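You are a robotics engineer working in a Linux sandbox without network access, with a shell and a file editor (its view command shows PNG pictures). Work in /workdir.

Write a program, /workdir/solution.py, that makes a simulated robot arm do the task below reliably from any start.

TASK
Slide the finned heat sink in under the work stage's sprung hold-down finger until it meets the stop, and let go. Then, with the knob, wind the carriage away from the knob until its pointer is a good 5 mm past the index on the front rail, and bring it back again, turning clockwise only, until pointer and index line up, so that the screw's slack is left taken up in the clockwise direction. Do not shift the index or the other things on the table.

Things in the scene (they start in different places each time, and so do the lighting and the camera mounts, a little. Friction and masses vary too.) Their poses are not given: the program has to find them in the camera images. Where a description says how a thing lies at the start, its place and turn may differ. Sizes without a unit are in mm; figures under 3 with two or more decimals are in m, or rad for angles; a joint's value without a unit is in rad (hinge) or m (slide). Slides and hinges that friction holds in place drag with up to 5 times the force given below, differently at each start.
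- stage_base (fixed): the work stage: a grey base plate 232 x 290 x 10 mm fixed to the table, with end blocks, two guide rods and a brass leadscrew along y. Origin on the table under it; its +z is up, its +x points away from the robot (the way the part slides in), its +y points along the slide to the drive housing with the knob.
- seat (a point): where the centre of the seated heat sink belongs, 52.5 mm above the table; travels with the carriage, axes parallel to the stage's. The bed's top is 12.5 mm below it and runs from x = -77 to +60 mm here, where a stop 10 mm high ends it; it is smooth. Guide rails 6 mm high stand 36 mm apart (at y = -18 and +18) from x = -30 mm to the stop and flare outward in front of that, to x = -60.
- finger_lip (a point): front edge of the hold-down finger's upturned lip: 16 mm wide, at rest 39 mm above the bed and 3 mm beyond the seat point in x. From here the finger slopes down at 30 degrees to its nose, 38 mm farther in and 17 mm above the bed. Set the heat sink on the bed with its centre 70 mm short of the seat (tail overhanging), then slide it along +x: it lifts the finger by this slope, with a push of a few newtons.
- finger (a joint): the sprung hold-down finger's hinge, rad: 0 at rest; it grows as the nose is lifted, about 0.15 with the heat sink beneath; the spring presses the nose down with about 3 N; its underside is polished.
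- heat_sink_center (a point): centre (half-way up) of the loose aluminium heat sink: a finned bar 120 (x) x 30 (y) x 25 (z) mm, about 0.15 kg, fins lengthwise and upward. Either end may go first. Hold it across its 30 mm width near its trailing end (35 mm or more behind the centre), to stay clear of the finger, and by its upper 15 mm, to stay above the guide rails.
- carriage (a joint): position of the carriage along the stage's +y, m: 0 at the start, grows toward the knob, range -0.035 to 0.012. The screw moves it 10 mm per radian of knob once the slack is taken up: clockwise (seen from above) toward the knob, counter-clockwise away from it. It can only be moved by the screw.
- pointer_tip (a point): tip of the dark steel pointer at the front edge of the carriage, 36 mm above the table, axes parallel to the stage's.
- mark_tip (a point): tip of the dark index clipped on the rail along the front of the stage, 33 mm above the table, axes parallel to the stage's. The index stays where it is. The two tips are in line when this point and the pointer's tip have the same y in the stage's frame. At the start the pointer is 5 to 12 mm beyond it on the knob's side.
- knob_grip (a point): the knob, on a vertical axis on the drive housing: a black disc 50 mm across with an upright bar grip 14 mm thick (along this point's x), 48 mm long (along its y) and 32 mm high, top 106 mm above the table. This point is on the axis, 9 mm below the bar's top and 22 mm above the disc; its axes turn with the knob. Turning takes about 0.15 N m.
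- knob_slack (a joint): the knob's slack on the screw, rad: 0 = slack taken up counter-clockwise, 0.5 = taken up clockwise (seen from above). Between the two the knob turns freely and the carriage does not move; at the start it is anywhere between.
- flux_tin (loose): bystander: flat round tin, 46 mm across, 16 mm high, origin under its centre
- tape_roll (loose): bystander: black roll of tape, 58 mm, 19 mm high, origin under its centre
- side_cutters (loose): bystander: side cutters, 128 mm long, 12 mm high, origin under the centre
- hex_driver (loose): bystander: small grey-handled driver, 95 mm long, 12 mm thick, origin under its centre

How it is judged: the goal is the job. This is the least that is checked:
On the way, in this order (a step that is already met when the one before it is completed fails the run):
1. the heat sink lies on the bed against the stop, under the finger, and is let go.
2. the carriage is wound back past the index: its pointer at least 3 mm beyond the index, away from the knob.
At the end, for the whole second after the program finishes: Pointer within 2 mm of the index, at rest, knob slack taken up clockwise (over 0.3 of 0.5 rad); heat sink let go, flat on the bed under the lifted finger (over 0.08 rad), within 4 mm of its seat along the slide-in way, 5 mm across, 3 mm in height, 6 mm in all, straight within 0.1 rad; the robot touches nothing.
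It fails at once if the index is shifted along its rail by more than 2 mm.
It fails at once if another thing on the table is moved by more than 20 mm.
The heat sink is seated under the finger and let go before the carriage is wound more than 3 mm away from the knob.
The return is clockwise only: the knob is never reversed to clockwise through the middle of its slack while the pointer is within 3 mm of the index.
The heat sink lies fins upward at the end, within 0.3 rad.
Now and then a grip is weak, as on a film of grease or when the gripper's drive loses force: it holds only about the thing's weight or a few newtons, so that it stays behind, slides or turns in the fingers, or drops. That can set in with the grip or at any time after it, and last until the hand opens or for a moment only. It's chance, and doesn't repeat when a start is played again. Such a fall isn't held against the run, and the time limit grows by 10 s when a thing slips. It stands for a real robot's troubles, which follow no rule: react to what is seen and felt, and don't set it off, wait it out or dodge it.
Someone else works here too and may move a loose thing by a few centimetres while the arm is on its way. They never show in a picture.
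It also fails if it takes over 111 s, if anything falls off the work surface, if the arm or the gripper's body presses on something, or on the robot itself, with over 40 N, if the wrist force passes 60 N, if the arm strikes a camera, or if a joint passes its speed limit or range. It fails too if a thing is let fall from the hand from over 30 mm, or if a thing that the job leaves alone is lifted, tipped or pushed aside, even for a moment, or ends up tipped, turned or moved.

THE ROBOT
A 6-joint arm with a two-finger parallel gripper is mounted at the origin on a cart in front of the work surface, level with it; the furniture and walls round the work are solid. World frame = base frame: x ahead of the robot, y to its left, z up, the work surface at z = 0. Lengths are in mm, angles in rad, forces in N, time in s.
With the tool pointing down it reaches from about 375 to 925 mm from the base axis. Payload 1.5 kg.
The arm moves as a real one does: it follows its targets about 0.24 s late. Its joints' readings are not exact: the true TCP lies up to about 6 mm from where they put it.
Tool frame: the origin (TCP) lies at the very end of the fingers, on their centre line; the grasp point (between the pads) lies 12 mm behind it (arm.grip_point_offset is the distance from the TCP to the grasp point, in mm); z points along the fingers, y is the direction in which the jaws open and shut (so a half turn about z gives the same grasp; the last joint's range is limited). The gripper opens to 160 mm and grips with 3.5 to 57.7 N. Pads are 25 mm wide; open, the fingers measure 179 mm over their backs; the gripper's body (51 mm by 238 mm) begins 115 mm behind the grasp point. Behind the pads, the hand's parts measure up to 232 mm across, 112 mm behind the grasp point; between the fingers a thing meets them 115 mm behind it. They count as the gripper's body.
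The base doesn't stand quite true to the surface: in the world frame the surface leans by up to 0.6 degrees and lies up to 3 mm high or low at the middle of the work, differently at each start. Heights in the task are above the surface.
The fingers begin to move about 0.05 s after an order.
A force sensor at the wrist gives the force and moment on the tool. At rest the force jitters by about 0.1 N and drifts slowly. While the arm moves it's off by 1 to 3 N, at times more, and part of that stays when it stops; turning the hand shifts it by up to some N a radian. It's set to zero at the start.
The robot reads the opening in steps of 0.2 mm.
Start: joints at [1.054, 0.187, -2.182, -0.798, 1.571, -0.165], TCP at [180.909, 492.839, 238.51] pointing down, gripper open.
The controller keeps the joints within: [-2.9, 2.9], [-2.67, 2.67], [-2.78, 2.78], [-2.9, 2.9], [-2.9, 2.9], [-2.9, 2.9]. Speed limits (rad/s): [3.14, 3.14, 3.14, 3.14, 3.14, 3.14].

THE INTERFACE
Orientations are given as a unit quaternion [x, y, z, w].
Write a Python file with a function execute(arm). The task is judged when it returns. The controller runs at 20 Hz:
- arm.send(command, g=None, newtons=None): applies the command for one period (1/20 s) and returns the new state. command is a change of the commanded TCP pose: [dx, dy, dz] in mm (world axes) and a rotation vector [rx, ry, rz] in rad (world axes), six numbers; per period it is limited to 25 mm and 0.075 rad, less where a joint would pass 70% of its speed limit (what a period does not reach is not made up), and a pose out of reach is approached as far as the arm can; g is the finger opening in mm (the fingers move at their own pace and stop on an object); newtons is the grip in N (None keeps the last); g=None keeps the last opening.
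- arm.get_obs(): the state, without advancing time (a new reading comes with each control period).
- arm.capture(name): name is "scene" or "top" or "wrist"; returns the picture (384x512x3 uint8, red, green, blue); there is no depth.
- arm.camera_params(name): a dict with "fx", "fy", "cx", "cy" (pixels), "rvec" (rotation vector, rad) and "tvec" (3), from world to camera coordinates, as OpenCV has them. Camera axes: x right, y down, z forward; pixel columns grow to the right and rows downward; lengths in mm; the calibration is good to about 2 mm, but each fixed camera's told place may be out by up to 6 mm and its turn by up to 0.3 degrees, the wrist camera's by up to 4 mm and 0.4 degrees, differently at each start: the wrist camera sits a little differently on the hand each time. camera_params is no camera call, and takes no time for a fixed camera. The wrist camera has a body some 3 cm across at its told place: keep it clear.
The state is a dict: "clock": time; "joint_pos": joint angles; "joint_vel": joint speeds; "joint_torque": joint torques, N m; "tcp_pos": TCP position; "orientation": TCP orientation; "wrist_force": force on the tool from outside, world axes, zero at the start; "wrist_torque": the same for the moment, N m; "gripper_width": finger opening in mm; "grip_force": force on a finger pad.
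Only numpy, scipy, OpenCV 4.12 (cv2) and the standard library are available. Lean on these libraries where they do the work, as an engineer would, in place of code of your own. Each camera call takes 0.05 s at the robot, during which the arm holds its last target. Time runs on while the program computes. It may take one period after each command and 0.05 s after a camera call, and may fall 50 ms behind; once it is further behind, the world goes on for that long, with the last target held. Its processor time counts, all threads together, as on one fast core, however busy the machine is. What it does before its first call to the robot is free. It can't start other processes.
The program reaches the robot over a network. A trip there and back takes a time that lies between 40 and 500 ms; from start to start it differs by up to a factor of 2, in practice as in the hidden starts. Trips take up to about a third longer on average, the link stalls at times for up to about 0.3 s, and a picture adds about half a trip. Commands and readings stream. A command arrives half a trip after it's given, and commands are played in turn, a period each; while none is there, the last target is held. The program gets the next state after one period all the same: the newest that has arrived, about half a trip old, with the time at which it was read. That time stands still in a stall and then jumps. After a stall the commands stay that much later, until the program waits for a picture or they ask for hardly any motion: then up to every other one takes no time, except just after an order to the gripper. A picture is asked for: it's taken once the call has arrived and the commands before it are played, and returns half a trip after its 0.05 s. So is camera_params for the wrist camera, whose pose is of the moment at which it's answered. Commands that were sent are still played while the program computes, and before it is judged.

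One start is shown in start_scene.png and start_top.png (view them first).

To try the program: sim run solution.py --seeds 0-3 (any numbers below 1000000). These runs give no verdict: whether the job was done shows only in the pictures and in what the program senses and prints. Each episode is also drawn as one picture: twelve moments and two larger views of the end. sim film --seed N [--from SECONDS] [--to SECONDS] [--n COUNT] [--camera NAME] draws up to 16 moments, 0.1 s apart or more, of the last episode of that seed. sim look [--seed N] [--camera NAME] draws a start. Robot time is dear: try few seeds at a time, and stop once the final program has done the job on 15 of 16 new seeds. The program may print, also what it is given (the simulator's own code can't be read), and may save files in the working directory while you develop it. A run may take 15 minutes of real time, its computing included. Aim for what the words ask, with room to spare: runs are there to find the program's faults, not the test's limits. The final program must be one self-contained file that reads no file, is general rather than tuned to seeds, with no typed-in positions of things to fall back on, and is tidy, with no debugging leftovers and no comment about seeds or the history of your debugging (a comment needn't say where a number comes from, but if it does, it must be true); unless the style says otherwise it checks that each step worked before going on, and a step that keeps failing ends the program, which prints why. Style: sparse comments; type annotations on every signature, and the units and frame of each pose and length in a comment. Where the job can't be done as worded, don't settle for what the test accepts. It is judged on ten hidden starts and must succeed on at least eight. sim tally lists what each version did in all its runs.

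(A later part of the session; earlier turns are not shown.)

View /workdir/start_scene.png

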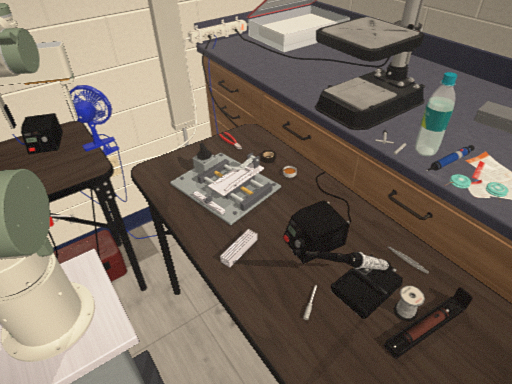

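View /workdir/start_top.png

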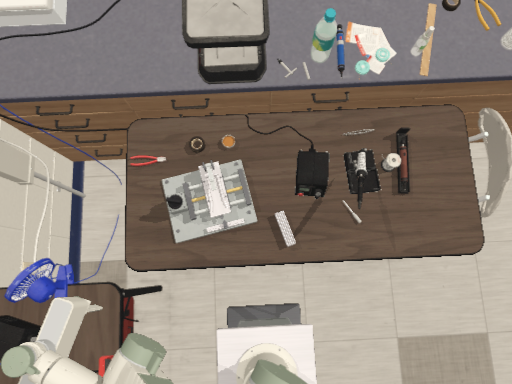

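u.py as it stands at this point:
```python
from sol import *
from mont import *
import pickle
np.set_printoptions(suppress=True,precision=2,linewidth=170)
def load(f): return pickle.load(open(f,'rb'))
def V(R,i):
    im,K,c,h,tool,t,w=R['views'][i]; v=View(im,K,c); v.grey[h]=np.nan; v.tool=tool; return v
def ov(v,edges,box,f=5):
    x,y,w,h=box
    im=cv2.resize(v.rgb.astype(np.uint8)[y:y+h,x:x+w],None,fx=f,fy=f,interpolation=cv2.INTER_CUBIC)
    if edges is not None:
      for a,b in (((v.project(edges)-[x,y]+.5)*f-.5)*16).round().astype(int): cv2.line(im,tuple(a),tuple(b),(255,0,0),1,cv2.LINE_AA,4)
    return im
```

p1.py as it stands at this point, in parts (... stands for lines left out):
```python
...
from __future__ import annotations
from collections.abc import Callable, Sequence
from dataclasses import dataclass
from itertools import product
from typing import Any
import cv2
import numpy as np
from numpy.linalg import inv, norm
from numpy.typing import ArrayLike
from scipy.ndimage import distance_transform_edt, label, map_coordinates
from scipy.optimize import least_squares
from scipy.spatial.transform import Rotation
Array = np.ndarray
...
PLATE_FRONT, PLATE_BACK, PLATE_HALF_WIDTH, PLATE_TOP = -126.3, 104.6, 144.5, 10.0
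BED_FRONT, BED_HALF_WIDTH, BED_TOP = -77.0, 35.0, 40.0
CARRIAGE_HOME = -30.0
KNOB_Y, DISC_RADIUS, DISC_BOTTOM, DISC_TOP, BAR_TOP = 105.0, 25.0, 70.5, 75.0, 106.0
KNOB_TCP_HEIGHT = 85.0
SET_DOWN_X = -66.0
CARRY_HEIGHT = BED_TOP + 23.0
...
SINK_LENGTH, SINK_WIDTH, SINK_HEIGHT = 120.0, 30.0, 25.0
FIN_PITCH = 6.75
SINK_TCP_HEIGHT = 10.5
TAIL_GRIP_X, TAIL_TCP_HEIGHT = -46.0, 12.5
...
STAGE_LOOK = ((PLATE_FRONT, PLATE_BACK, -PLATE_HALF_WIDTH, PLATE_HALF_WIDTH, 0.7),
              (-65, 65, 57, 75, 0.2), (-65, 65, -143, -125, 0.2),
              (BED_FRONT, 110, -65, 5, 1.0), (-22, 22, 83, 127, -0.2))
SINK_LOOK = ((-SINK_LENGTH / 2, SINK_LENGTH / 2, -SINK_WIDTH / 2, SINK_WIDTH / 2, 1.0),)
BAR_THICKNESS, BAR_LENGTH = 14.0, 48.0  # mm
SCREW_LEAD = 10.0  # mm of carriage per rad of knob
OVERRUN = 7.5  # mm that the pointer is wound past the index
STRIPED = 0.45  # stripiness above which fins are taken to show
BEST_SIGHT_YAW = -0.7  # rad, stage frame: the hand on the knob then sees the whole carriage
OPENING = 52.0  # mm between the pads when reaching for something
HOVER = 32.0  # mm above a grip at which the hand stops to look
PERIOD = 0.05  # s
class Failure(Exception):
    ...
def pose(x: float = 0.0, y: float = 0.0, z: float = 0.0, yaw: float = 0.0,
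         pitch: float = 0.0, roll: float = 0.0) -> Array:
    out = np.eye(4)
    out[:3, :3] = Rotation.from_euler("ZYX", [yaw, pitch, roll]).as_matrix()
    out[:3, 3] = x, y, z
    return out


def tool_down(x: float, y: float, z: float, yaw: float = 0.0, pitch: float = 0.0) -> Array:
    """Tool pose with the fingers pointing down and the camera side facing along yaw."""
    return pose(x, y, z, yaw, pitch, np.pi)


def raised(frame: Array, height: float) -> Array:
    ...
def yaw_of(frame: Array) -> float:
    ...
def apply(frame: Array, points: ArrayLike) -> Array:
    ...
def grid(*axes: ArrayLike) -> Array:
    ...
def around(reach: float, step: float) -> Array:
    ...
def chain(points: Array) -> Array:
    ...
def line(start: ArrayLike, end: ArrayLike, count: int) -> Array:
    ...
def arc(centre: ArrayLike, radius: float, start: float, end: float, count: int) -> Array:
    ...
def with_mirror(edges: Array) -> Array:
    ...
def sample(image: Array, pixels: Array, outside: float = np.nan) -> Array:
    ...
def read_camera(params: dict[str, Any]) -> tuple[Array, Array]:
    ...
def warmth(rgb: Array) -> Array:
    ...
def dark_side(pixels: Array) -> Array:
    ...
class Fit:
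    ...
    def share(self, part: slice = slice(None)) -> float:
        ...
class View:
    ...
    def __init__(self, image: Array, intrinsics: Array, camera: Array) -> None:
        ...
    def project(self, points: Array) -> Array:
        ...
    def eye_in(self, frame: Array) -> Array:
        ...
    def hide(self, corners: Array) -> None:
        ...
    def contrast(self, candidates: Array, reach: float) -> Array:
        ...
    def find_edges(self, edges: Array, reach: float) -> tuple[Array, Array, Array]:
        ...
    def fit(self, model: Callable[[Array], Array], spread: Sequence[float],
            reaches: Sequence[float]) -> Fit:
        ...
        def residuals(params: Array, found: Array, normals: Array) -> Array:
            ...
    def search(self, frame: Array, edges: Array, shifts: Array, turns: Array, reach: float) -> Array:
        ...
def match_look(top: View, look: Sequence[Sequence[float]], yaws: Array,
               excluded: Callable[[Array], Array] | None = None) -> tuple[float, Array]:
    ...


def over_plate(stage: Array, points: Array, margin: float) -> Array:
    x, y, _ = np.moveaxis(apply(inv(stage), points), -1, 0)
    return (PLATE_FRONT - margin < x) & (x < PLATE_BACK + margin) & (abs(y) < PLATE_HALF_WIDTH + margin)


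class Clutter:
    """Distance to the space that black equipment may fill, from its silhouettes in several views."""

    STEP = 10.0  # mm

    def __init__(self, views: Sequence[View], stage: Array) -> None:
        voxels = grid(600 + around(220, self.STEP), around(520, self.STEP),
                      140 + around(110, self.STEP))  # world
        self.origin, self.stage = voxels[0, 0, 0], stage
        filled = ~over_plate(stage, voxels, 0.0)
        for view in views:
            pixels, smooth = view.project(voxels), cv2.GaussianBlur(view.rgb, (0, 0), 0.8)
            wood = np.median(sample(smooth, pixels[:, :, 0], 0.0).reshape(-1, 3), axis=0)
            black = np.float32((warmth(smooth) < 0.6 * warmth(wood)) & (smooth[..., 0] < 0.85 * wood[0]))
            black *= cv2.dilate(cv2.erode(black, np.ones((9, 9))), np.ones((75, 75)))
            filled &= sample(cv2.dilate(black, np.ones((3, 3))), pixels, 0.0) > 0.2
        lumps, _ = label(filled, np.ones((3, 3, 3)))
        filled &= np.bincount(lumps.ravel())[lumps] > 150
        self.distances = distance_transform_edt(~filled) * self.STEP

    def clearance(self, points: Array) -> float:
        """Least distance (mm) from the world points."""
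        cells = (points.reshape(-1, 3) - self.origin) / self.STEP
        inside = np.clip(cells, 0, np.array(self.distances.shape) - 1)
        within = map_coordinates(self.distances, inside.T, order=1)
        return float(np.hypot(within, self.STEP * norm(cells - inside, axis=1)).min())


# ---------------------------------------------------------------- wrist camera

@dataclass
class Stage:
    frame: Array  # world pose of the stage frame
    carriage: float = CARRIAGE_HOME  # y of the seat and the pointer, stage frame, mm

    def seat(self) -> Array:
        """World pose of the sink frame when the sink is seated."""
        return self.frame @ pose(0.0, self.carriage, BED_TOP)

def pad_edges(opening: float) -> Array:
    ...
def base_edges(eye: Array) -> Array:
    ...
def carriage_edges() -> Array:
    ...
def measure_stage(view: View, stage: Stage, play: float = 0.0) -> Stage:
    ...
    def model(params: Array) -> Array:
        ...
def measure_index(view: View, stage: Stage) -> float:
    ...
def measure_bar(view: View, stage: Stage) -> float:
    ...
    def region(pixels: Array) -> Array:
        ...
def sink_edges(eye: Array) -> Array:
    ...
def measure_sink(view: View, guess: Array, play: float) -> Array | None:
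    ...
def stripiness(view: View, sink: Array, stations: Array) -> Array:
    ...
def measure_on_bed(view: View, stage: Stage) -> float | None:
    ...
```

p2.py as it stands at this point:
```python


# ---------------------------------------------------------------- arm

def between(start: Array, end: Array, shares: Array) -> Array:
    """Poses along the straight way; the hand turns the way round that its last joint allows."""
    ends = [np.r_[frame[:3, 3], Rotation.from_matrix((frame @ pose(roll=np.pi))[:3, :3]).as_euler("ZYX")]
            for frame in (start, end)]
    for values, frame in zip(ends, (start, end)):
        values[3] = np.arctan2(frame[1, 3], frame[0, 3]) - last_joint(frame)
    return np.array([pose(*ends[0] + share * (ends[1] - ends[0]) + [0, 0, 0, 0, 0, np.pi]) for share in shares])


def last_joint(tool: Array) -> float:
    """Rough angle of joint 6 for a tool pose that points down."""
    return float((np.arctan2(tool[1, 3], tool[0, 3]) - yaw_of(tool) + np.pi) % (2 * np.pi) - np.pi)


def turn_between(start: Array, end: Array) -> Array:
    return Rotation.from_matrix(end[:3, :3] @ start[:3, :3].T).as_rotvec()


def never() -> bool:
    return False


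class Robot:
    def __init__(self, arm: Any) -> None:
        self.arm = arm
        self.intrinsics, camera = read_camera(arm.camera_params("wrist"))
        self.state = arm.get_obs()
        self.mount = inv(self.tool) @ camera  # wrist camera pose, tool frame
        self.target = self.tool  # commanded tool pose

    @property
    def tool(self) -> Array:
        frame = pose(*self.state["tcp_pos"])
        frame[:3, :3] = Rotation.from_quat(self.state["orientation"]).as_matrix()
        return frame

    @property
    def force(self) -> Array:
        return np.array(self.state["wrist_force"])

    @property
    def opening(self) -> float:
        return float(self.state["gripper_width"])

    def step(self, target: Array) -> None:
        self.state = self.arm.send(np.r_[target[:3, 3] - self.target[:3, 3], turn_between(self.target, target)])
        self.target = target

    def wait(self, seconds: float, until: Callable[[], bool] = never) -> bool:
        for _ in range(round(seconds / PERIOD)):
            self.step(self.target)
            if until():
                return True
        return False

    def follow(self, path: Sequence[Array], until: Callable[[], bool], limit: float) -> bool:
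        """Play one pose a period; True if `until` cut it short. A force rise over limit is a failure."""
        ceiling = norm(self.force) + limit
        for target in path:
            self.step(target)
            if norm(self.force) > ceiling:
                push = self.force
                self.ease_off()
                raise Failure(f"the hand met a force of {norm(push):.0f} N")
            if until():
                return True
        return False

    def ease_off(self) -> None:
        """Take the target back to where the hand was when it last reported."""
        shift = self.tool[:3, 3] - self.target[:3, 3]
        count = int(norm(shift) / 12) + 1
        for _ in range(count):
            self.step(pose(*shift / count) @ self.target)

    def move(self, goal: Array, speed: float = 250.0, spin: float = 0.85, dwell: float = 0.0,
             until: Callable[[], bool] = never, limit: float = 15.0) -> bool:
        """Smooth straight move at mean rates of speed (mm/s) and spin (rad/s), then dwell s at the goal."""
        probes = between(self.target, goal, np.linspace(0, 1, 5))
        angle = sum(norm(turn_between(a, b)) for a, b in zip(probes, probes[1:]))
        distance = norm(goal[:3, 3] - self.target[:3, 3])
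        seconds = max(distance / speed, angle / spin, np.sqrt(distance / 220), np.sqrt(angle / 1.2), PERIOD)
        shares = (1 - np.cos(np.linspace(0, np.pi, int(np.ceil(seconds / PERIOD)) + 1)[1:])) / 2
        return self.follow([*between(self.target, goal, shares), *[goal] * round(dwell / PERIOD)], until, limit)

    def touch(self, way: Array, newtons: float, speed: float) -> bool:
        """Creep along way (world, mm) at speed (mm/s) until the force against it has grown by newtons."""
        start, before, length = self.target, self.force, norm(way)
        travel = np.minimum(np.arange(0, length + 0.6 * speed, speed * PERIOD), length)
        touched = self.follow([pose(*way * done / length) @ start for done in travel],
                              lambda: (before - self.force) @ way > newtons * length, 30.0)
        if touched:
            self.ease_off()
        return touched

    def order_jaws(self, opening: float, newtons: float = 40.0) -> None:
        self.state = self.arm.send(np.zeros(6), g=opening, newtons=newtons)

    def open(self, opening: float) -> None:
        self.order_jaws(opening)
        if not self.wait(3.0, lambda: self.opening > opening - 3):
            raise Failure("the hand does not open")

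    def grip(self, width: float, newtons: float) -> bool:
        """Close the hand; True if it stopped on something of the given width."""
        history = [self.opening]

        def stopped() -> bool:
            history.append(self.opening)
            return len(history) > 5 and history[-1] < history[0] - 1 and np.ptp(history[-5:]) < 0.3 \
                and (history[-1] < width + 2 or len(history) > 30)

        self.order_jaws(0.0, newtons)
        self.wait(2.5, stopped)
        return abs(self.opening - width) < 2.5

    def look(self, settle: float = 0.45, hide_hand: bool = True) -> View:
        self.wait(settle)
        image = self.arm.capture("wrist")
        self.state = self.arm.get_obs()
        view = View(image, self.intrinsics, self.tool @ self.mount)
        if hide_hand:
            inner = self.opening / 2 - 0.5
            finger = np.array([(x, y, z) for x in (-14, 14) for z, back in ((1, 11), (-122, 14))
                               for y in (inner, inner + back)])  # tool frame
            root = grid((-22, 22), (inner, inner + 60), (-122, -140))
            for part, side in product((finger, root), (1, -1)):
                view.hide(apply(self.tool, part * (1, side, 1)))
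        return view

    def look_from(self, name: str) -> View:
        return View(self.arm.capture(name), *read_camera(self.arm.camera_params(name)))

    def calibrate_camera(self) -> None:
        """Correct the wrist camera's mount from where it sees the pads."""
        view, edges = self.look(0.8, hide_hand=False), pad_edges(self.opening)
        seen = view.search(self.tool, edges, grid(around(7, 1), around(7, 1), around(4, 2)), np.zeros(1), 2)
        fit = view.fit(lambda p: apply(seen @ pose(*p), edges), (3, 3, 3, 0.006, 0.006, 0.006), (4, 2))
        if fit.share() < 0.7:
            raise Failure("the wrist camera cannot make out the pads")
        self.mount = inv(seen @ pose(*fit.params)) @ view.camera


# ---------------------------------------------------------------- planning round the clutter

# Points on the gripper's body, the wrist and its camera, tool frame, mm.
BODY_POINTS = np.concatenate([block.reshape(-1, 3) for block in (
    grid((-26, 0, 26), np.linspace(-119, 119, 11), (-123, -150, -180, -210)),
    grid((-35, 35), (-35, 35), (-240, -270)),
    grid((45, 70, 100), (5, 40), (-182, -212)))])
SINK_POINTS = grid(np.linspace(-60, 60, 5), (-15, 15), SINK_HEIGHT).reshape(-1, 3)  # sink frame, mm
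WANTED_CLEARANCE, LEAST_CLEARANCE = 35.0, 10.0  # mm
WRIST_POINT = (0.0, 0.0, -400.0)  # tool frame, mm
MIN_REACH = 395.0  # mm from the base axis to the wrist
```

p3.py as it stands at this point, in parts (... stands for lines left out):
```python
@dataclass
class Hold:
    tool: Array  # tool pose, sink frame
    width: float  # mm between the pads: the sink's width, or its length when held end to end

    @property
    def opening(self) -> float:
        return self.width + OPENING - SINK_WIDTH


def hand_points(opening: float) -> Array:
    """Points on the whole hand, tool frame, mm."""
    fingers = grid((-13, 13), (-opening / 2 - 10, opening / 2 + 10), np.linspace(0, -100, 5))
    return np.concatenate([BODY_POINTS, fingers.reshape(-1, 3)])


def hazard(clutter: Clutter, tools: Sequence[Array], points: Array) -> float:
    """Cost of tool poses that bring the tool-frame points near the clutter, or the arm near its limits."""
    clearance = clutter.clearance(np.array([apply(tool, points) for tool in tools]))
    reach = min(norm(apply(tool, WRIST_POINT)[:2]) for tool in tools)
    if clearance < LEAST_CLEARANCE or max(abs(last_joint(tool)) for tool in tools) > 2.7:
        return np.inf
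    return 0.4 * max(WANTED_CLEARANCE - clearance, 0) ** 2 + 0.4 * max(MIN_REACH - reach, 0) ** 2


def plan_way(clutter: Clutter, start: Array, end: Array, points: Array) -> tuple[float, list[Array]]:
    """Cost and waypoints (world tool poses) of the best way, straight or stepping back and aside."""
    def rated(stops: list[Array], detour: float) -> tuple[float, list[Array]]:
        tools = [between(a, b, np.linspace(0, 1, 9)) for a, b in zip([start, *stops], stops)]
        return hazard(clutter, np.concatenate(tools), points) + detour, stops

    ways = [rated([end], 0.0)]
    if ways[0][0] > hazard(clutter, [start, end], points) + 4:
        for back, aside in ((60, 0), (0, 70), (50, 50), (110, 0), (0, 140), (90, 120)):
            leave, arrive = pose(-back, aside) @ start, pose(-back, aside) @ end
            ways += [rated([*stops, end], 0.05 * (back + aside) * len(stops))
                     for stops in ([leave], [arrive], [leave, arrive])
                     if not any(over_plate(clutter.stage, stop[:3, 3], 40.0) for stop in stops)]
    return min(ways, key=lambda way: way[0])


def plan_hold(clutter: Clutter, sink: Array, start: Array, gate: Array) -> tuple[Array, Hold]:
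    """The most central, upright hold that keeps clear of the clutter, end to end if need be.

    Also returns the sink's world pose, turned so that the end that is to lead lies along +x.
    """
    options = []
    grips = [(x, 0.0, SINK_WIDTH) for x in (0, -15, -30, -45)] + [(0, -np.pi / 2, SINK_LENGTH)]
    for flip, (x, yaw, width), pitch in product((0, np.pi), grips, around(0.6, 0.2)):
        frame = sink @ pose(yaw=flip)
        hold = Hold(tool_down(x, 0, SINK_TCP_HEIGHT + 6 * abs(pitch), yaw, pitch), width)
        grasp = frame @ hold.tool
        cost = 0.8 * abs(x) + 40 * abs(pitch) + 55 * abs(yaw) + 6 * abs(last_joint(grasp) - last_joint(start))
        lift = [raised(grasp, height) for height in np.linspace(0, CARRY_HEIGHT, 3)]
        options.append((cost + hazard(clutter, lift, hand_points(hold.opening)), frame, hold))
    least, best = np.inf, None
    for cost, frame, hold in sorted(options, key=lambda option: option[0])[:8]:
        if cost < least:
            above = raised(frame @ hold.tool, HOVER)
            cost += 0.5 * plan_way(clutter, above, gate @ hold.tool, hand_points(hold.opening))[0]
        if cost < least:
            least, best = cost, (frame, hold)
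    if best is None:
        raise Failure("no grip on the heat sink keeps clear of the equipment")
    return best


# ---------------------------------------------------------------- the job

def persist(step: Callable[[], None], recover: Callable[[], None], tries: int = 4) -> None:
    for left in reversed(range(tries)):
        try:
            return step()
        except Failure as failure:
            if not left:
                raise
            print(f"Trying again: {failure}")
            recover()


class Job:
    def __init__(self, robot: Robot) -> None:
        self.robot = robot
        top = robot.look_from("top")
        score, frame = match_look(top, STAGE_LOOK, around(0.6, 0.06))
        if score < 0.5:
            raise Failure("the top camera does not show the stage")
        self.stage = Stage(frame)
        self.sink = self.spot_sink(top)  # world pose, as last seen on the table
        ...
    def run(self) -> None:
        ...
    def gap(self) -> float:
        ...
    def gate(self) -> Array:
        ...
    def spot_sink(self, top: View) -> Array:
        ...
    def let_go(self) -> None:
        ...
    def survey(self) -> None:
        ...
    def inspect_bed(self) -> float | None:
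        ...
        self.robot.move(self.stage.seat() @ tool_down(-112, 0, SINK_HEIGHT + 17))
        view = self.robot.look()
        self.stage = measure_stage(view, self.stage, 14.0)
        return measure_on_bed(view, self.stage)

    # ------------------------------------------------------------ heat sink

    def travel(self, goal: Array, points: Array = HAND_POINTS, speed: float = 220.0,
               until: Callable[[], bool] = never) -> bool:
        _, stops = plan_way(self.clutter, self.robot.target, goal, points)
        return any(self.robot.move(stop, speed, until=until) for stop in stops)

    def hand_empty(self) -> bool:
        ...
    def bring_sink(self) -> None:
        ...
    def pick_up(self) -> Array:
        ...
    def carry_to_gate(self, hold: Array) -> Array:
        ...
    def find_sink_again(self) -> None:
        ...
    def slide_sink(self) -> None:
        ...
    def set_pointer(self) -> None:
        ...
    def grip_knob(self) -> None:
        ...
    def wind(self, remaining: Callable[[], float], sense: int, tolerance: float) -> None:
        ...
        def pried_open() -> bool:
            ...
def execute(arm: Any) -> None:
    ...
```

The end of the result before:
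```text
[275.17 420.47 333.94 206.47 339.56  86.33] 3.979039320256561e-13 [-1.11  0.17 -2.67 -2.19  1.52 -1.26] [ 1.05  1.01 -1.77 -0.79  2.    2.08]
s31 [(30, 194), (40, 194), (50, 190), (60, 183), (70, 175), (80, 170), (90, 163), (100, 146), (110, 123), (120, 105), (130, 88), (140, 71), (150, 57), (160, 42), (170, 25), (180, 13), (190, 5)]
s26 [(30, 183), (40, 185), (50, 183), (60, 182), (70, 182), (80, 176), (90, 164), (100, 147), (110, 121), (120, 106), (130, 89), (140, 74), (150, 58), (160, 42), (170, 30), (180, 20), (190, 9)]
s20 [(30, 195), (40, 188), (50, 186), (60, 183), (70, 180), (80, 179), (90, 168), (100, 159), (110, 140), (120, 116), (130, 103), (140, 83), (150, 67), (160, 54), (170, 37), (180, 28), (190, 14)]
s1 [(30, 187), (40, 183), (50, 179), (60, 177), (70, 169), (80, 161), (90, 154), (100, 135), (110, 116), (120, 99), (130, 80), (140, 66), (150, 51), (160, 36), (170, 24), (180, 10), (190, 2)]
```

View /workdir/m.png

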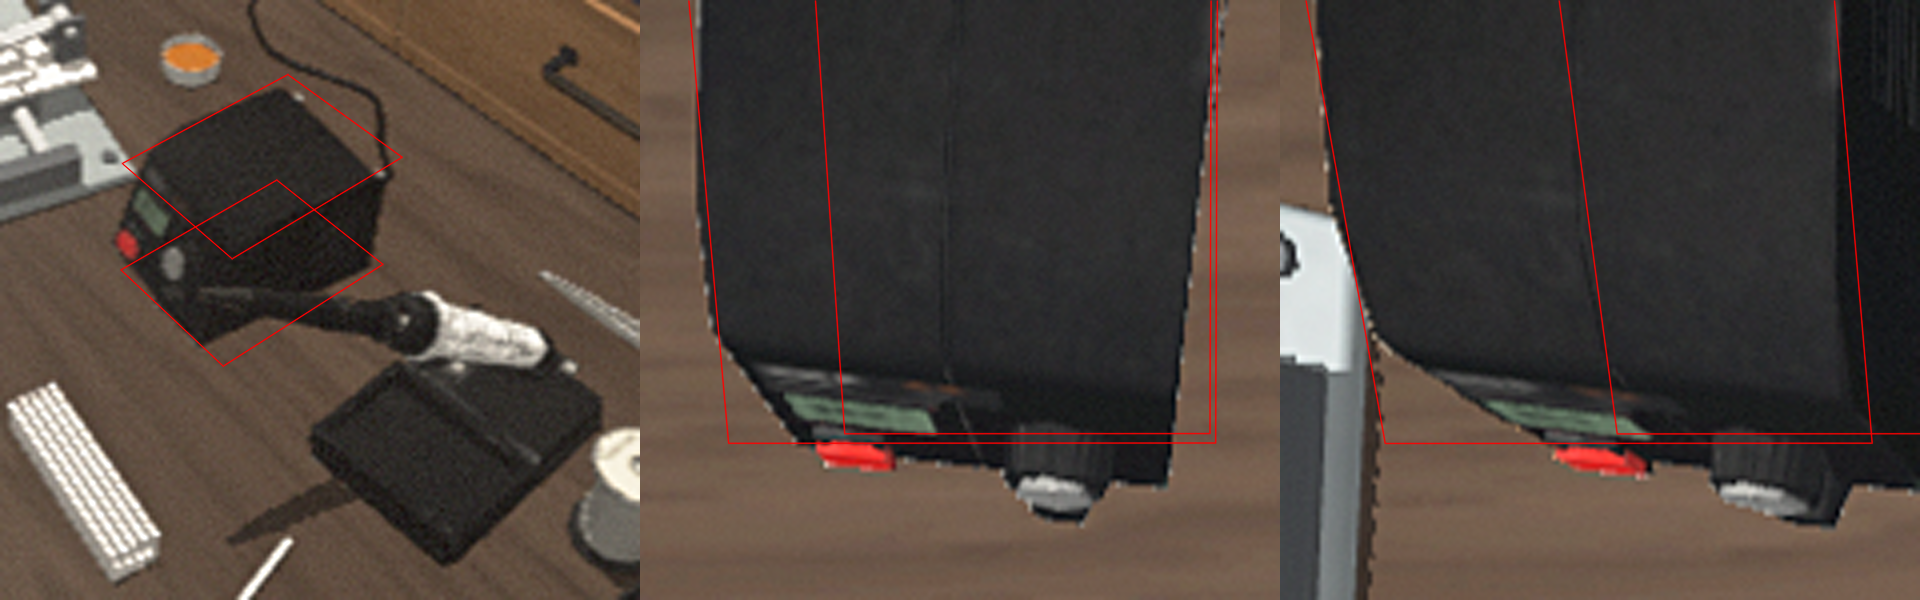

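```bash
cd /workdir; python3 - <<'E'
s=open('p1.py').read()
a=s.index("class Clutter"); b=s.index("# ---------------------------------------------------------------- wrist camera")
s=s[:a]+'''class Clutter:
    """Distance to the space that the black soldering gear may fill, from its two silhouettes."""

    STEP = 10.0  # mm
    BULKY_HEIGHT, SLENDER_HEIGHT = 100.0, 190.0  # mm: the station's box, the iron's handle

    def __init__(self, top: View, scene: View, stage: Array) -> None:
        voxels = grid(580 + around(240, self.STEP), around(560, self.STEP),
                      140 + around(110, self.STEP))  # world
        self.origin, self.stage = voxels[0, 0, 0], stage
        filled = ~over_plate(stage, voxels, 0.0) & (voxels[..., 2] <= self.SLENDER_HEIGHT)
        for view in (top, scene):
            pixels, smooth = view.project(voxels), cv2.GaussianBlur(view.rgb, (0, 0), 0.8)
            wood = np.median(sample(smooth, pixels[:, :, 0], 0.0).reshape(-1, 3), axis=0)
            black = np.float32((warmth(smooth) < 0.65 * warmth(wood)) & (smooth[..., 0] < 0.9 * wood[0]))
            cores = cv2.erode(cv2.morphologyEx(black, cv2.MORPH_CLOSE, np.ones((5, 5))), np.ones((11, 11)))
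            black *= cv2.dilate(cores, np.ones((75, 75)))
            filled &= sample(cv2.dilate(black, np.ones((3, 3))), pixels, 0.0) > 0.05
            if view is top:
                bulky = sample(cv2.dilate(cores, np.ones((19, 19))), pixels, 0.0) > 0.5
                filled &= ~bulky | (voxels[..., 2] <= self.BULKY_HEIGHT)
        for layer in (voxels[..., 2] <= self.BULKY_HEIGHT, voxels[..., 2] > self.BULKY_HEIGHT):
            lumps, _ = label(filled & layer, np.ones((3, 3, 3)))
            filled &= np.bincount(lumps.ravel())[lumps] > 90
        self.distances = distance_transform_edt(~filled) * self.STEP

    def clearance(self, points: Array) -> Array:
        """Distance (mm) from each world point."""
        cells = np.moveaxis((points - self.origin) / self.STEP, -1, 0)
        return map_coordinates(self.distances, cells, order=1, mode="nearest")


'''+s[b:]
a=s.index("def pose("); b=s.index("def tool_down")
s=s[:a]+'''def poses(values: Array) -> Array:
    """Poses from rows of x, y, z, yaw, pitch, roll."""
    frames = np.tile(np.eye(4), (len(values), 1, 1))
    frames[:, :3, :3] = Rotation.from_euler("ZYX", values[:, 3:]).as_matrix()
    frames[:, :3, 3] = values[:, :3]
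    return frames


def pose(x: float = 0.0, y: float = 0.0, z: float = 0.0, yaw: float = 0.0,
         pitch: float = 0.0, roll: float = 0.0) -> Array:
    return poses(np.array([[x, y, z, yaw, pitch, roll]], float))[0]


'''+s[b:]
open('p1.py','w').write(s)

s=open('p2.py').read()
s=s.replace("    return np.array([pose(*ends[0] + share * (ends[1] - ends[0]) + [0, 0, 0, 0, 0, np.pi]) for share in shares])","    return poses(ends[0] + np.outer(shares, ends[1] - ends[0])) @ pose(roll=np.pi)")
s=s.replace('''    """Rough angle of joint 6 for a tool pose that points down."""''','''    """Rough angle of joint 6 for a world tool pose that points down."""''')
s=s.replace("MIN_REACH = 395.0","MIN_REACH = 375.0").replace("35.0, 10.0  # mm","32.0, 14.0  # mm")
open('p2.py','w').write(s)

s=open('p3.py').read()
s='''@dataclass
class Hold:
    tool: Array  # tool pose, sink frame
    width: float  # mm between the pads: the sink's width, or its length when held end to end

    @property
    def opening(self) -> float:
        return self.width + OPENING - SINK_WIDTH

    @property
    def points(self) -> Array:
        """Points on the open hand, tool frame, mm."""
        back = self.opening / 2 + 10
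        return np.concatenate([BODY_POINTS, grid((-13, 13), (-back, back), np.linspace(0, -100, 5)).reshape(-1, 3)])

    @property
    def loaded_points(self) -> Array:
        return np.concatenate([self.points, apply(inv(self.tool), SINK_POINTS)])


def hazard(clutter: Clutter, tools: ArrayLike, points: Array) -> Array:
    """Cost of each world tool pose for bringing the tool-frame points near the clutter; inf if out of bounds."""
    tools = np.asarray(tools)
    turns, places = tools[:, :3, :3], tools[:, :3, 3]
    clearance = clutter.clearance(points @ turns.transpose(0, 2, 1) + places[:, None]).min(axis=1)
    wrist = (turns @ WRIST_POINT + places)[:, :2]
    reach = norm(wrist, axis=1)
    twist = np.arccos(np.clip((wrist[:, 1] * turns[:, 0, 1] - wrist[:, 0] * turns[:, 1, 1]) / reach, -1, 1))
    allowed = (clearance > LEAST_CLEARANCE) & (reach > MIN_REACH) & (twist < MAX_TWIST)
    return np.where(allowed, 0.4 * np.maximum(WANTED_CLEARANCE - clearance, 0) ** 2, np.inf)


def plan_way(clutter: Clutter, start: Array, end: Array, points: Array) -> tuple[float, list[Array]]:
    """Cost and waypoints (world tool poses) of the safest short way, straight or by one stop."""
    def worst(stops: list[Array]) -> float:
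        legs = [between(a, b, np.linspace(0, 1, 24)) for a, b in zip([start, *stops], stops)]
        return float(hazard(clutter, np.concatenate(legs), points).max())

    good_enough = hazard(clutter, [start, end], points).max() + 5
    least, best = worst([end]), [end]
    if least <= good_enough:
        return least, best
    along = between(start, end, np.linspace(0, 1, 4))
    vias = np.array([pose(x, y) @ frame for frame in along for x, y in DETOURS])
    lengths = norm(vias[:, :3, 3] - start[:3, 3], axis=1) + norm(vias[:, :3, 3] - end[:3, 3], axis=1)
    usable = (hazard(clutter, vias, points) <= good_enough) & ~over_plate(clutter.stage, vias[:, :3, 3], 40.0)
    for via in vias[usable][np.argsort(lengths[usable])]:
        cost = worst([via, end])
        if cost < least:
            least, best = cost, [via, end]
        if least <= good_enough:
            break
    return least, best


def plan_hold(clutter: Clutter, sink: Array, gate: Array, bed: Array) -> tuple[Array, Hold]:
    """The most central, upright hold that gets the sink past the clutter; end to end if need be.

    sink, gate and bed are world poses of the sink. The first is returned with its leading end along +x.
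    """
    options = []
    grips = [(x, 0.0, SINK_WIDTH) for x in around(45, 15)] + [(0, side * np.pi / 2, SINK_LENGTH) for side in (1, -1)]
    for flip, (x, yaw, width), pitch in product((0, np.pi), grips, around(0.6, 0.15)):
        frame = sink @ pose(yaw=flip)
        hold = Hold(tool_down(x, 0, SINK_TCP_HEIGHT + 8 * abs(pitch), yaw, pitch), width)
        grasp = frame @ hold.tool
        tools = [grasp, raised(grasp, HOVER), raised(grasp, CARRY_HEIGHT), gate @ hold.tool]
        cost = 1.0 * abs(x) + 40 * abs(pitch) + 60 * abs(yaw) + 6 * abs(last_joint(grasp) - last_joint(tools[-1]))
        cost += hazard(clutter, tools if yaw else [*tools, bed @ hold.tool], hold.points).max()
        options.append((cost, frame, hold))
    least, best = np.inf, None
    for cost, frame, hold in sorted(options, key=lambda option: option[0])[:14]:
        if cost + 15 < least:
            above = raised(frame @ hold.tool, CARRY_HEIGHT)
            cost += 0.5 * plan_way(clutter, above, gate @ hold.tool, hold.loaded_points)[0]
            if cost < least:
                least, best = cost, (frame, hold)
    if best is None:
        raise Failure("no grip on the heat sink keeps clear of the soldering gear")
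    return best


'''+s[s.index("# ---------------------------------------------------------------- the job"):]
open('p3.py','w').write(s)
s=open('p2.py').read()
s=s.replace("grid(np.linspace(-60, 60, 5), (-15, 15), SINK_HEIGHT).reshape(-1, 3)  # sink frame, mm","grid(np.linspace(-48, 48, 5), 0, SINK_HEIGHT / 2).reshape(-1, 3)  # along its core, sink frame, mm")
s=s.replace("WRIST_POINT =","DETOURS = list(product((40, 0, -35, -70, -110), (-70, -30, 0, 40, 80, 130, 190)))  # world x, y shifts, mm\nMAX_TWIST = 2.65  # rad of joint 6\nWRIST_POINT =").replace("-400.0)","-275.0)")
open('p2.py','w').write(s)
E
cat p1.py p2.py p3.py | sed 's/points: Array = HAND_POINTS/points: Array = None/' > sol.py
cat > tp.py <<'E'
from u import *
import time
from scipy.spatial import cKDTree
T1=cKDTree(grid(np.arange(580,730,4),np.arange(-245,-138,4),np.arange(0,101,4)).reshape(-1,3));T2=cKDTree(np.linspace((498,-314,181),(621,-349,98),40))
base=[(524,-104,.4),(544,-100,.7),(428,-164,1.1),(472,-176,2.8),(468,-200,2.2),(468,-320,1.1),(388,-260,1.9),(512,-152,1),(508,-160,1.5),(432,-248,2.4),(456,-356,1.4),(510,-212,.9),(436,-328,1.1),(444,-212,.5),(436,-244,1.4),(476,-252,.6),(488,-188,.5),(448,-316,.3),(516,-200,1.8),(396,-276,1.7),(509,-329,2.07),(484,-204,1.7)]
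rng=np.random.default_rng(0); out=[]
for f,st in (('s31',pose(518,71)),('s26',pose(573,225,0,.1)),('s20',pose(594,196)),('s1',pose(564,191,0,.23))):
    R=load('d/%s.pk'%f); cl=Clutter(V(R,0),V(R,1),st); gate=st@pose(-74,-190,63); bed=st@pose(-66,-30,40)
    g=np.argwhere(cl.distances==0)*10+cl.origin; print(f,cl.clearance(T2.data[::4]),(g[:,2]>100).sum(),((g[:,2]>100)&(g[:,1]>-270)).sum())
    for k in range(88):
        b=np.array(base[k%22],float)+(k>21)*rng.uniform(-1,1,3)*[30,30,1.57]; sk=pose(b[0],b[1],0,b[2])
        if T1.query(apply(sk,SINK_POINTS))[0].min()<30 or over_plate(st,apply(sk,SINK_POINTS),30).any(): continue
        t=time.process_time()
        try: fr,h=plan_hold(cl,sk,gate,bed)
        except Failure: print(f,'none',b); continue
        hp=h.loaded_points; g=fr@h.tool
        c2,w2=plan_way(cl,raised(g,63),gate@h.tool,hp); t=time.process_time()-t
        W=[g,raised(g,63),*w2]; pts=np.concatenate([apply(T,h.points) for a,b_ in zip(W,W[1:]) for T in between(a,b_,np.linspace(0,1,30))])
        d=min(T1.query(pts)[0].min(),T2.query(pts)[0].min()-8); pit=-np.arcsin(h.tool[2,0])
        out.append((d,h.width>50,h.tool[0,3],abs(pit),t))
        if d<14 or k==20 or t>1: print(f,b,'d',round(d),h.width,h.tool[0,3],round(pit,2),round(c2),len(w2),round(t,2))
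o=np.array(out); print(len(o),'min d',o[:,0].min(),'endwise',o[:,1].mean(),'offset',(o[:,2]!=0).mean(),'pitch',(o[:,3]>.1).mean(),'t',o[:,4].max())
E
OMP_NUM_THREADS=1 python3 tp.py
```

```text
s31 [115.67 101.67  87.61  72.92  59.94  48.31  35.9   28.95  17.12   4.38] 232 0
s31 [ 468.  -200.     2.2] d 7 30.0 0.0 -0.0 0 1 0.04
s31 [ 468.  -320.     1.1] d -5 30.0 0.0 -0.0 0 1 0.04
s31 [ 432.  -248.     2.4] d 5 30.0 0.0 -0.0 0 1 0.04
s31 [ 456.  -356.     1.4] d 2 30.0 0.0 -0.0 3 1 0.04
s31 [ 510.  -212.     0.9] d 10 30.0 -15.0 -0.0 15 1 0.04
s31 [ 436.  -328.     1.1] d 7 30.0 0.0 -0.0 0 1 0.04
s31 [ 444.  -212.     0.5] d -6 30.0 0.0 -0.0 0 1 0.04
s31 [ 476.  -252.     0.6] d -5 30.0 0.0 -0.0 0 1 0.04
s31 [ 488.  -188.     0.5] d 7 30.0 0.0 -0.0 0 1 0.04
s31 [ 448.  -316.     0.3] d 6 30.0 0.0 -0.0 0 1 0.04
s31 [ 509.   -329.      2.07] d -5 30.0 -15.0 -0.15 0 1 0.04
s31 [ 484.  -204.     1.7] d 9 30.0 0.0 -0.0 0 1 0.04
s31 [ 494.94 -202.4     3.01] d 0 30.0 0.0 -0.0 58 1 0.04
s31 [ 467.85 -318.24    2.  ] d -6 30.0 0.0 -0.0 0 1 0.04
s31 [ 453.82 -219.13    3.84] d -2 30.0 0.0 -0.0 0 1 0.04
s31 [ 454.11 -302.59    0.37] d 3 30.0 0.0 -0.0 0 1 0.04
s31 [ 447.7  -238.85   -0.92] d 7 30.0 0.0 -0.0 0 1 0.04
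s31 [ 399.73 -290.47    0.89] d 8 30.0 0.0 -0.0 0 1 0.04
s31 none [ 532.29 -345.45    0.89]
s31 [ 471.3  -198.83    1.87] d 14 30.0 0.0 -0.0 0 1 0.04
s31 [ 487.36 -325.08    2.14] d -7 30.0 0.0 -0.15 0 1 0.04
s31 [ 455.33 -327.41    2.27] d -7 30.0 0.0 -0.0 0 1 0.04
s31 [ 498.53 -225.81    2.04] d 6 30.0 0.0 -0.0 12 1 0.04
s31 [ 458.88 -327.36    0.61] d -1 30.0 0.0 0.3 3 1 0.04
s31 [ 458.81 -225.26    1.93] d 8 30.0 0.0 -0.0 0 1 0.04
s31 [ 458.2  -303.12   -0.75] d 4 30.0 0.0 -0.0 0 1 0.04
s31 [ 400.7  -294.35    1.78] d 6 30.0 0.0 -0.0 0 1 0.04
s31 [ 510.41 -353.66    3.58] d -4 30.0 0.0 0.6 68 2 0.09
s31 [ 448.63 -206.72    0.83] d 5 30.0 0.0 -0.0 0 1 0.04
s31 [ 481.55 -344.73    0.77] d -6 30.0 15.0 0.6 0 2 0.07
s31 [ 466.42 -366.92    2.06] d -1 30.0 0.0 -0.0 0 1 0.04
s31 [ 411.56 -323.27    0.15] d 9 30.0 0.0 -0.0 0 1 0.04
s31 [ 462.49 -212.67    2.03] d 8 30.0 0.0 -0.0 0 1 0.04
s31 [ 474.88 -233.19    0.92] d -4 30.0 0.0 -0.0 0 1 0.04
s31 [ 468.1  -323.09   -0.25] d 0 30.0 0.0 -0.0 0 1 0.04
s31 [ 521.51 -311.65    3.01] d -5 30.0 0.0 -0.15 11 1 0.04
s26 [107.89  93.13  79.44  65.92  52.98  42.66  33.06  23.73  13.18   4.38] 168 0
s26 [ 468.  -200.     2.2] d 7 30.0 0.0 -0.0 0 1 0.04
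s26 [ 468.  -320.     1.1] d -6 30.0 0.0 -0.0 4 2 0.06
s26 [ 432.  -248.     2.4] d 5 30.0 0.0 -0.0 0 1 0.04
s26 [ 456.  -356.     1.4] d -2 30.0 0.0 -0.0 3 2 0.07
s26 [ 510.  -212.     0.9] d 10 30.0 -15.0 -0.0 93 2 0.3
s26 [ 436.  -328.     1.1] d -7 30.0 0.0 -0.15 0 1 0.04
s26 [ 444.  -212.     0.5] d -6 30.0 0.0 -0.0 0 1 0.04
s26 [ 476.  -252.     0.6] d -5 30.0 0.0 -0.0 3 2 0.07
s26 [ 488.  -188.     0.5] d 7 30.0 0.0 -0.0 6 1 0.04
s26 [ 448.  -316.     0.3] d 6 30.0 0.0 -0.0 0 1 0.04
s26 [ 516.  -200.     1.8] d -5 120.0 0.0 -0.0 0 2 0.13
s26 [ 509.   -329.      2.07] d -5 30.0 -15.0 -0.15 9 2 0.13
s26 [ 484.  -204.     1.7] d 9 30.0 0.0 -0.0 5 2 0.07
s26 [ 475.46 -205.27    3.47] d -7 30.0 0.0 -0.0 4 1 0.04
s26 [ 442.42 -335.22    1.33] d -3 30.0 0.0 -0.0 0 1 0.04
s26 [ 475.31 -350.9     1.33] d -5 30.0 0.0 -0.15 1 2 0.09
s26 [ 440.8  -346.53    2.59] d 4 30.0 0.0 -0.0 2 2 0.06
s26 [ 489.55 -277.03    0.14] d -6 30.0 0.0 -0.0 2 2 0.1
s26 [ 537.12 -180.67    1.46] d 10 120.0 0.0 -0.0 99 2 0.18
s26 none [ 529.22 -313.54    2.67]
s26 [ 508.78 -184.63    0.69] d 6 30.0 -30.0 -0.0 99 1 0.07
s26 [ 501.44 -190.12    3.84] d 11 30.0 -15.0 -0.0 41 1 0.04
s26 [ 448.39 -194.82    3.64] d 8 30.0 0.0 -0.0 0 1 0.04
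s26 [ 480.99 -291.17    1.33] d -3 30.0 0.0 -0.0 0 2 0.08
s26 [ 417.   -239.78    2.77] d 4 30.0 0.0 -0.0 0 1 0.04
s26 none [ 509.7  -176.41    2.37]
s26 [ 412.2  -243.37    2.51] d 8 30.0 0.0 -0.0 0 1 0.04
s26 [ 466.31 -340.37    0.17] d 12 30.0 0.0 -0.15 0 2 0.08
s26 [ 517.5  -217.16    1.26] d 12 30.0 30.0 -0.0 26 2 0.13
s26 [ 447.64 -322.87    1.83] d -4 30.0 0.0 -0.0 0 1 0.04
s26 [ 446.56 -330.5    -0.78] d -7 30.0 0.0 -0.0 0 2 0.06
s26 [ 535.19 -335.74    1.02] d -6 120.0 0.0 -0.15 80 2 0.27
s26 [ 461.9  -332.36    0.4 ] d 13 30.0 0.0 -0.3 0 2 0.07
s26 [ 458.74 -349.26    1.75] d -8 30.0 0.0 -0.0 1 2 0.07
s26 [ 431.68 -307.42   -0.21] d 10 30.0 0.0 -0.0 0 1 0.04
s26 [ 406.73 -245.02    0.4 ] d 11 30.0 0.0 -0.0 0 1 0.04
s26 [ 457.14 -331.09    1.66] d -6 30.0 0.0 -0.0 0 2 0.07
s26 [ 487.58 -358.18    1.86] d -5 30.0 0.0 -0.0 3 2 0.12
s20 [115.42 100.78  86.09  71.83  59.51  46.83  35.9   26.84  16.75   4.38] 219 0
s20 [ 468.  -200.     2.2] d 7 30.0 0.0 -0.0 0 1 0.04
s20 [ 468.  -320.     1.1] d -5 30.0 0.0 -0.0 0 1 0.04
s20 [ 432.  -248.     2.4] d 5 30.0 0.0 -0.0 0 1 0.04
s20 [ 456.  -356.     1.4] d -4 30.0 0.0 -0.0 0 1 0.04
s20 [ 510.  -212.     0.9] d 10 30.0 -15.0 -0.0 15 2 0.09
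s20 [ 436.  -328.     1.1] d 7 30.0 0.0 -0.0 0 1 0.04
s20 [ 444.  -212.     0.5] d -6 30.0 0.0 -0.0 0 1 0.04
s20 [ 476.  -252.     0.6] d -5 30.0 0.0 -0.0 0 1 0.04
s20 [ 488.  -188.     0.5] d 7 30.0 0.0 -0.0 0 1 0.04
s20 [ 448.  -316.     0.3] d 6 30.0 0.0 -0.0 0 1 0.04
s20 [ 509.   -329.      2.07] d -7 30.0 0.0 -0.15 10 2 0.12
s20 [ 484.  -204.     1.7] d 9 30.0 0.0 -0.0 0 1 0.04
s20 [ 444.92 -189.85    0.65] d 6 30.0 0.0 -0.0 0 1 0.05
s20 [ 448.97 -324.75    0.72] d 4 30.0 0.0 -0.0 0 1 0.04
s20 [ 427.76 -269.79    2.91] d 11 30.0 0.0 -0.0 0 1 0.04
s20 [ 471.   -376.16    1.99] d -7 30.0 0.0 -0.0 0 2 0.08
s20 [ 437.57 -246.14    0.53] d -6 30.0 0.0 -0.0 0 1 0.04
s20 [ 491.39 -274.97   -0.19] d -1 30.0 0.0 -0.0 1 2 0.09
s20 [ 454.1  -298.63   -0.68] d 12 30.0 0.0 -0.0 0 1 0.04
s20 [ 394.35 -256.65    0.67] d 8 30.0 0.0 -0.0 0 1 0.04
s20 [ 530.09 -305.66    0.74] d -6 30.0 -15.0 -0.0 102 2 0.18
s20 [ 495.01 -228.17    0.84] d -2 30.0 0.0 -0.0 4 2 0.07
s20 [ 439.67 -310.04    0.22] d 8 30.0 0.0 -0.0 0 1 0.04
s20 [ 453.62 -224.58    2.43] d 6 30.0 0.0 -0.0 0 1 0.04
s20 [ 435.21 -372.46    1.25] d 4 30.0 0.0 -0.15 12 1 0.04
s20 [ 451.36 -331.87    2.62] d 2 30.0 0.0 -0.0 1 1 0.04
s20 [ 446.   -296.21    0.38] d 5 30.0 0.0 -0.0 0 1 0.04
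s20 [ 422.54 -257.87    0.51] d 7 30.0 0.0 -0.0 0 1 0.04
s20 [ 486.47 -322.03    1.35] d -4 30.0 0.0 -0.0 0 2 0.09
s20 [ 471.95 -311.24    0.16] d -1 30.0 0.0 -0.0 1 2 0.08
s20 [ 452.76 -269.8     3.18] d 5 30.0 0.0 -0.0 0 1 0.04
s20 [ 454.19 -366.45    2.14] d -1 30.0 0.0 -0.0 4 1 0.04
s20 [ 465.5  -302.85    0.44] d -7 30.0 0.0 -0.0 1 1 0.04
s20 [ 452.48 -262.19    0.76] d -7 30.0 0.0 -0.0 0 1 0.04
s20 [ 418.84 -339.3    -0.76] d 6 30.0 0.0 -0.0 0 1 0.04
s20 [ 380.37 -289.76    1.31] d -1 30.0 0.0 -0.0 0 1 0.04
s20 none [ 535.44 -337.89    1.85]
s1 [111.16  97.83  84.89  71.69  59.51  46.83  35.9   26.84  16.75   4.38] 93 0
s1 [ 468.  -200.     2.2] d 7 30.0 0.0 -0.0 0 1 0.04
s1 [ 468.  -320.     1.1] d -6 30.0 0.0 -0.0 0 2 0.07
s1 [ 432.  -248.     2.4] d 5 30.0 0.0 -0.0 0 1 0.04
s1 [ 456.  -356.     1.4] d -3 30.0 0.0 -0.0 5 2 0.06
s1 [ 510.  -212.     0.9] d 10 30.0 -15.0 -0.0 22 2 0.08
s1 [ 436.  -328.     1.1] d 7 30.0 0.0 -0.0 0 1 0.04
s1 [ 444.  -212.     0.5] d -6 30.0 0.0 -0.0 0 1 0.04
s1 [ 476.  -252.     0.6] d -5 30.0 0.0 -0.0 0 1 0.04
s1 [ 488.  -188.     0.5] d 7 30.0 0.0 -0.0 0 1 0.04
s1 [ 448.  -316.     0.3] d 6 30.0 0.0 -0.0 0 1 0.04
s1 [ 509.   -329.      2.07] d -4 30.0 0.0 -0.0 3 2 0.08
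s1 [ 484.  -204.     1.7] d 9 30.0 0.0 -0.0 2 1 0.04
s1 [ 439.47 -310.5     0.82] d 4 30.0 0.0 -0.0 0 1 0.04
s1 [ 432.96 -246.99    3.62] d -3 30.0 0.0 -0.0 0 1 0.04
s1 [ 448.01 -335.49    1.42] d -7 30.0 0.0 -0.0 0 2 0.07
s1 [ 485.12 -215.06    0.24] d -7 30.0 0.0 -0.0 5 2 0.07
s1 [ 437.67 -306.8     0.09] d 8 30.0 0.0 -0.0 0 1 0.04
s1 [ 462.46 -240.96    2.72] d 11 30.0 0.0 -0.0 1 1 0.04
s1 [ 491.08 -207.57    0.14] d -6 30.0 0.0 -0.0 47 2 0.09
s1 [ 435.45 -287.99    0.75] d -1 30.0 0.0 -0.0 0 1 0.04
s1 [ 540.54 -212.23    1.58] d 3 30.0 45.0 -0.0 58 2 0.2
s1 [ 400.04 -284.72    1.56] d -4 30.0 0.0 -0.0 0 1 0.04
s1 [ 514.96 -357.3     1.57] d -1 120.0 0.0 -0.0 0 2 0.19
s1 [ 454.01 -205.05    2.04] d 13 30.0 0.0 -0.0 0 1 0.04
s1 [ 480.37 -309.15    1.94] d -1 30.0 0.0 -0.0 1 2 0.07
s1 [ 455.54 -345.7     0.99] d -3 30.0 0.0 -0.0 3 1 0.04
s1 [ 450.53 -326.12    2.1 ] d 0 30.0 0.0 -0.0 0 2 0.07
s1 [ 447.88 -234.63    0.95] d -6 30.0 0.0 -0.0 0 1 0.04
s1 [ 502.39 -244.26   -0.26] d -5 30.0 0.0 -0.0 3 2 0.11
s1 [ 438.54 -306.68    1.67] d -7 30.0 0.0 -0.0 0 1 0.04
s1 [ 415.66 -254.69    0.47] d 10 30.0 0.0 -0.0 0 1 0.04
s1 [ 496.45 -311.59    1.36] d -5 30.0 0.0 -0.0 0 2 0.08
s1 [ 464.8  -205.22    3.83] d -1 30.0 0.0 -0.0 0 1 0.04
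s1 [ 489.   -332.52    0.37] d -4 30.0 0.0 -0.0 1 2 0.1
s1 [ 469.55 -352.21    0.05] d 3 30.0 0.0 -0.0 0 2 0.09
s1 [ 414.12 -351.21    1.17] d 8 30.0 0.0 -0.0 0 1 0.04
s1 [ 448.12 -210.88    0.86] d 4 30.0 0.0 -0.0 0 1 0.04
s1 [ 458.66 -243.75    1.02] d -7 30.0 0.0 -0.0 0 1 0.04
s1 [ 461.39 -263.59    0.79] d -4 30.0 0.0 -0.0 0 1 0.04
s1 [ 429.29 -340.56   -0.22] d 8 30.0 0.0 -0.0 0 1 0.04
s1 [ 393.28 -299.41    1.06] d 5 30.0 0.0 -0.0 0 1 0.04
s1 [ 509.66 -329.17    1.27] d -5 30.0 15.0 -0.0 8 2 0.14
s1 [ 503.52 -208.      2.78] d 0 30.0 0.0 -0.0 70 2 0.28
313 min d -7.524427882213034 endwise 0.022364217252396165 offset 0.14376996805111822 pitch 0.05750798722044728 t 0.38625937900000196
```

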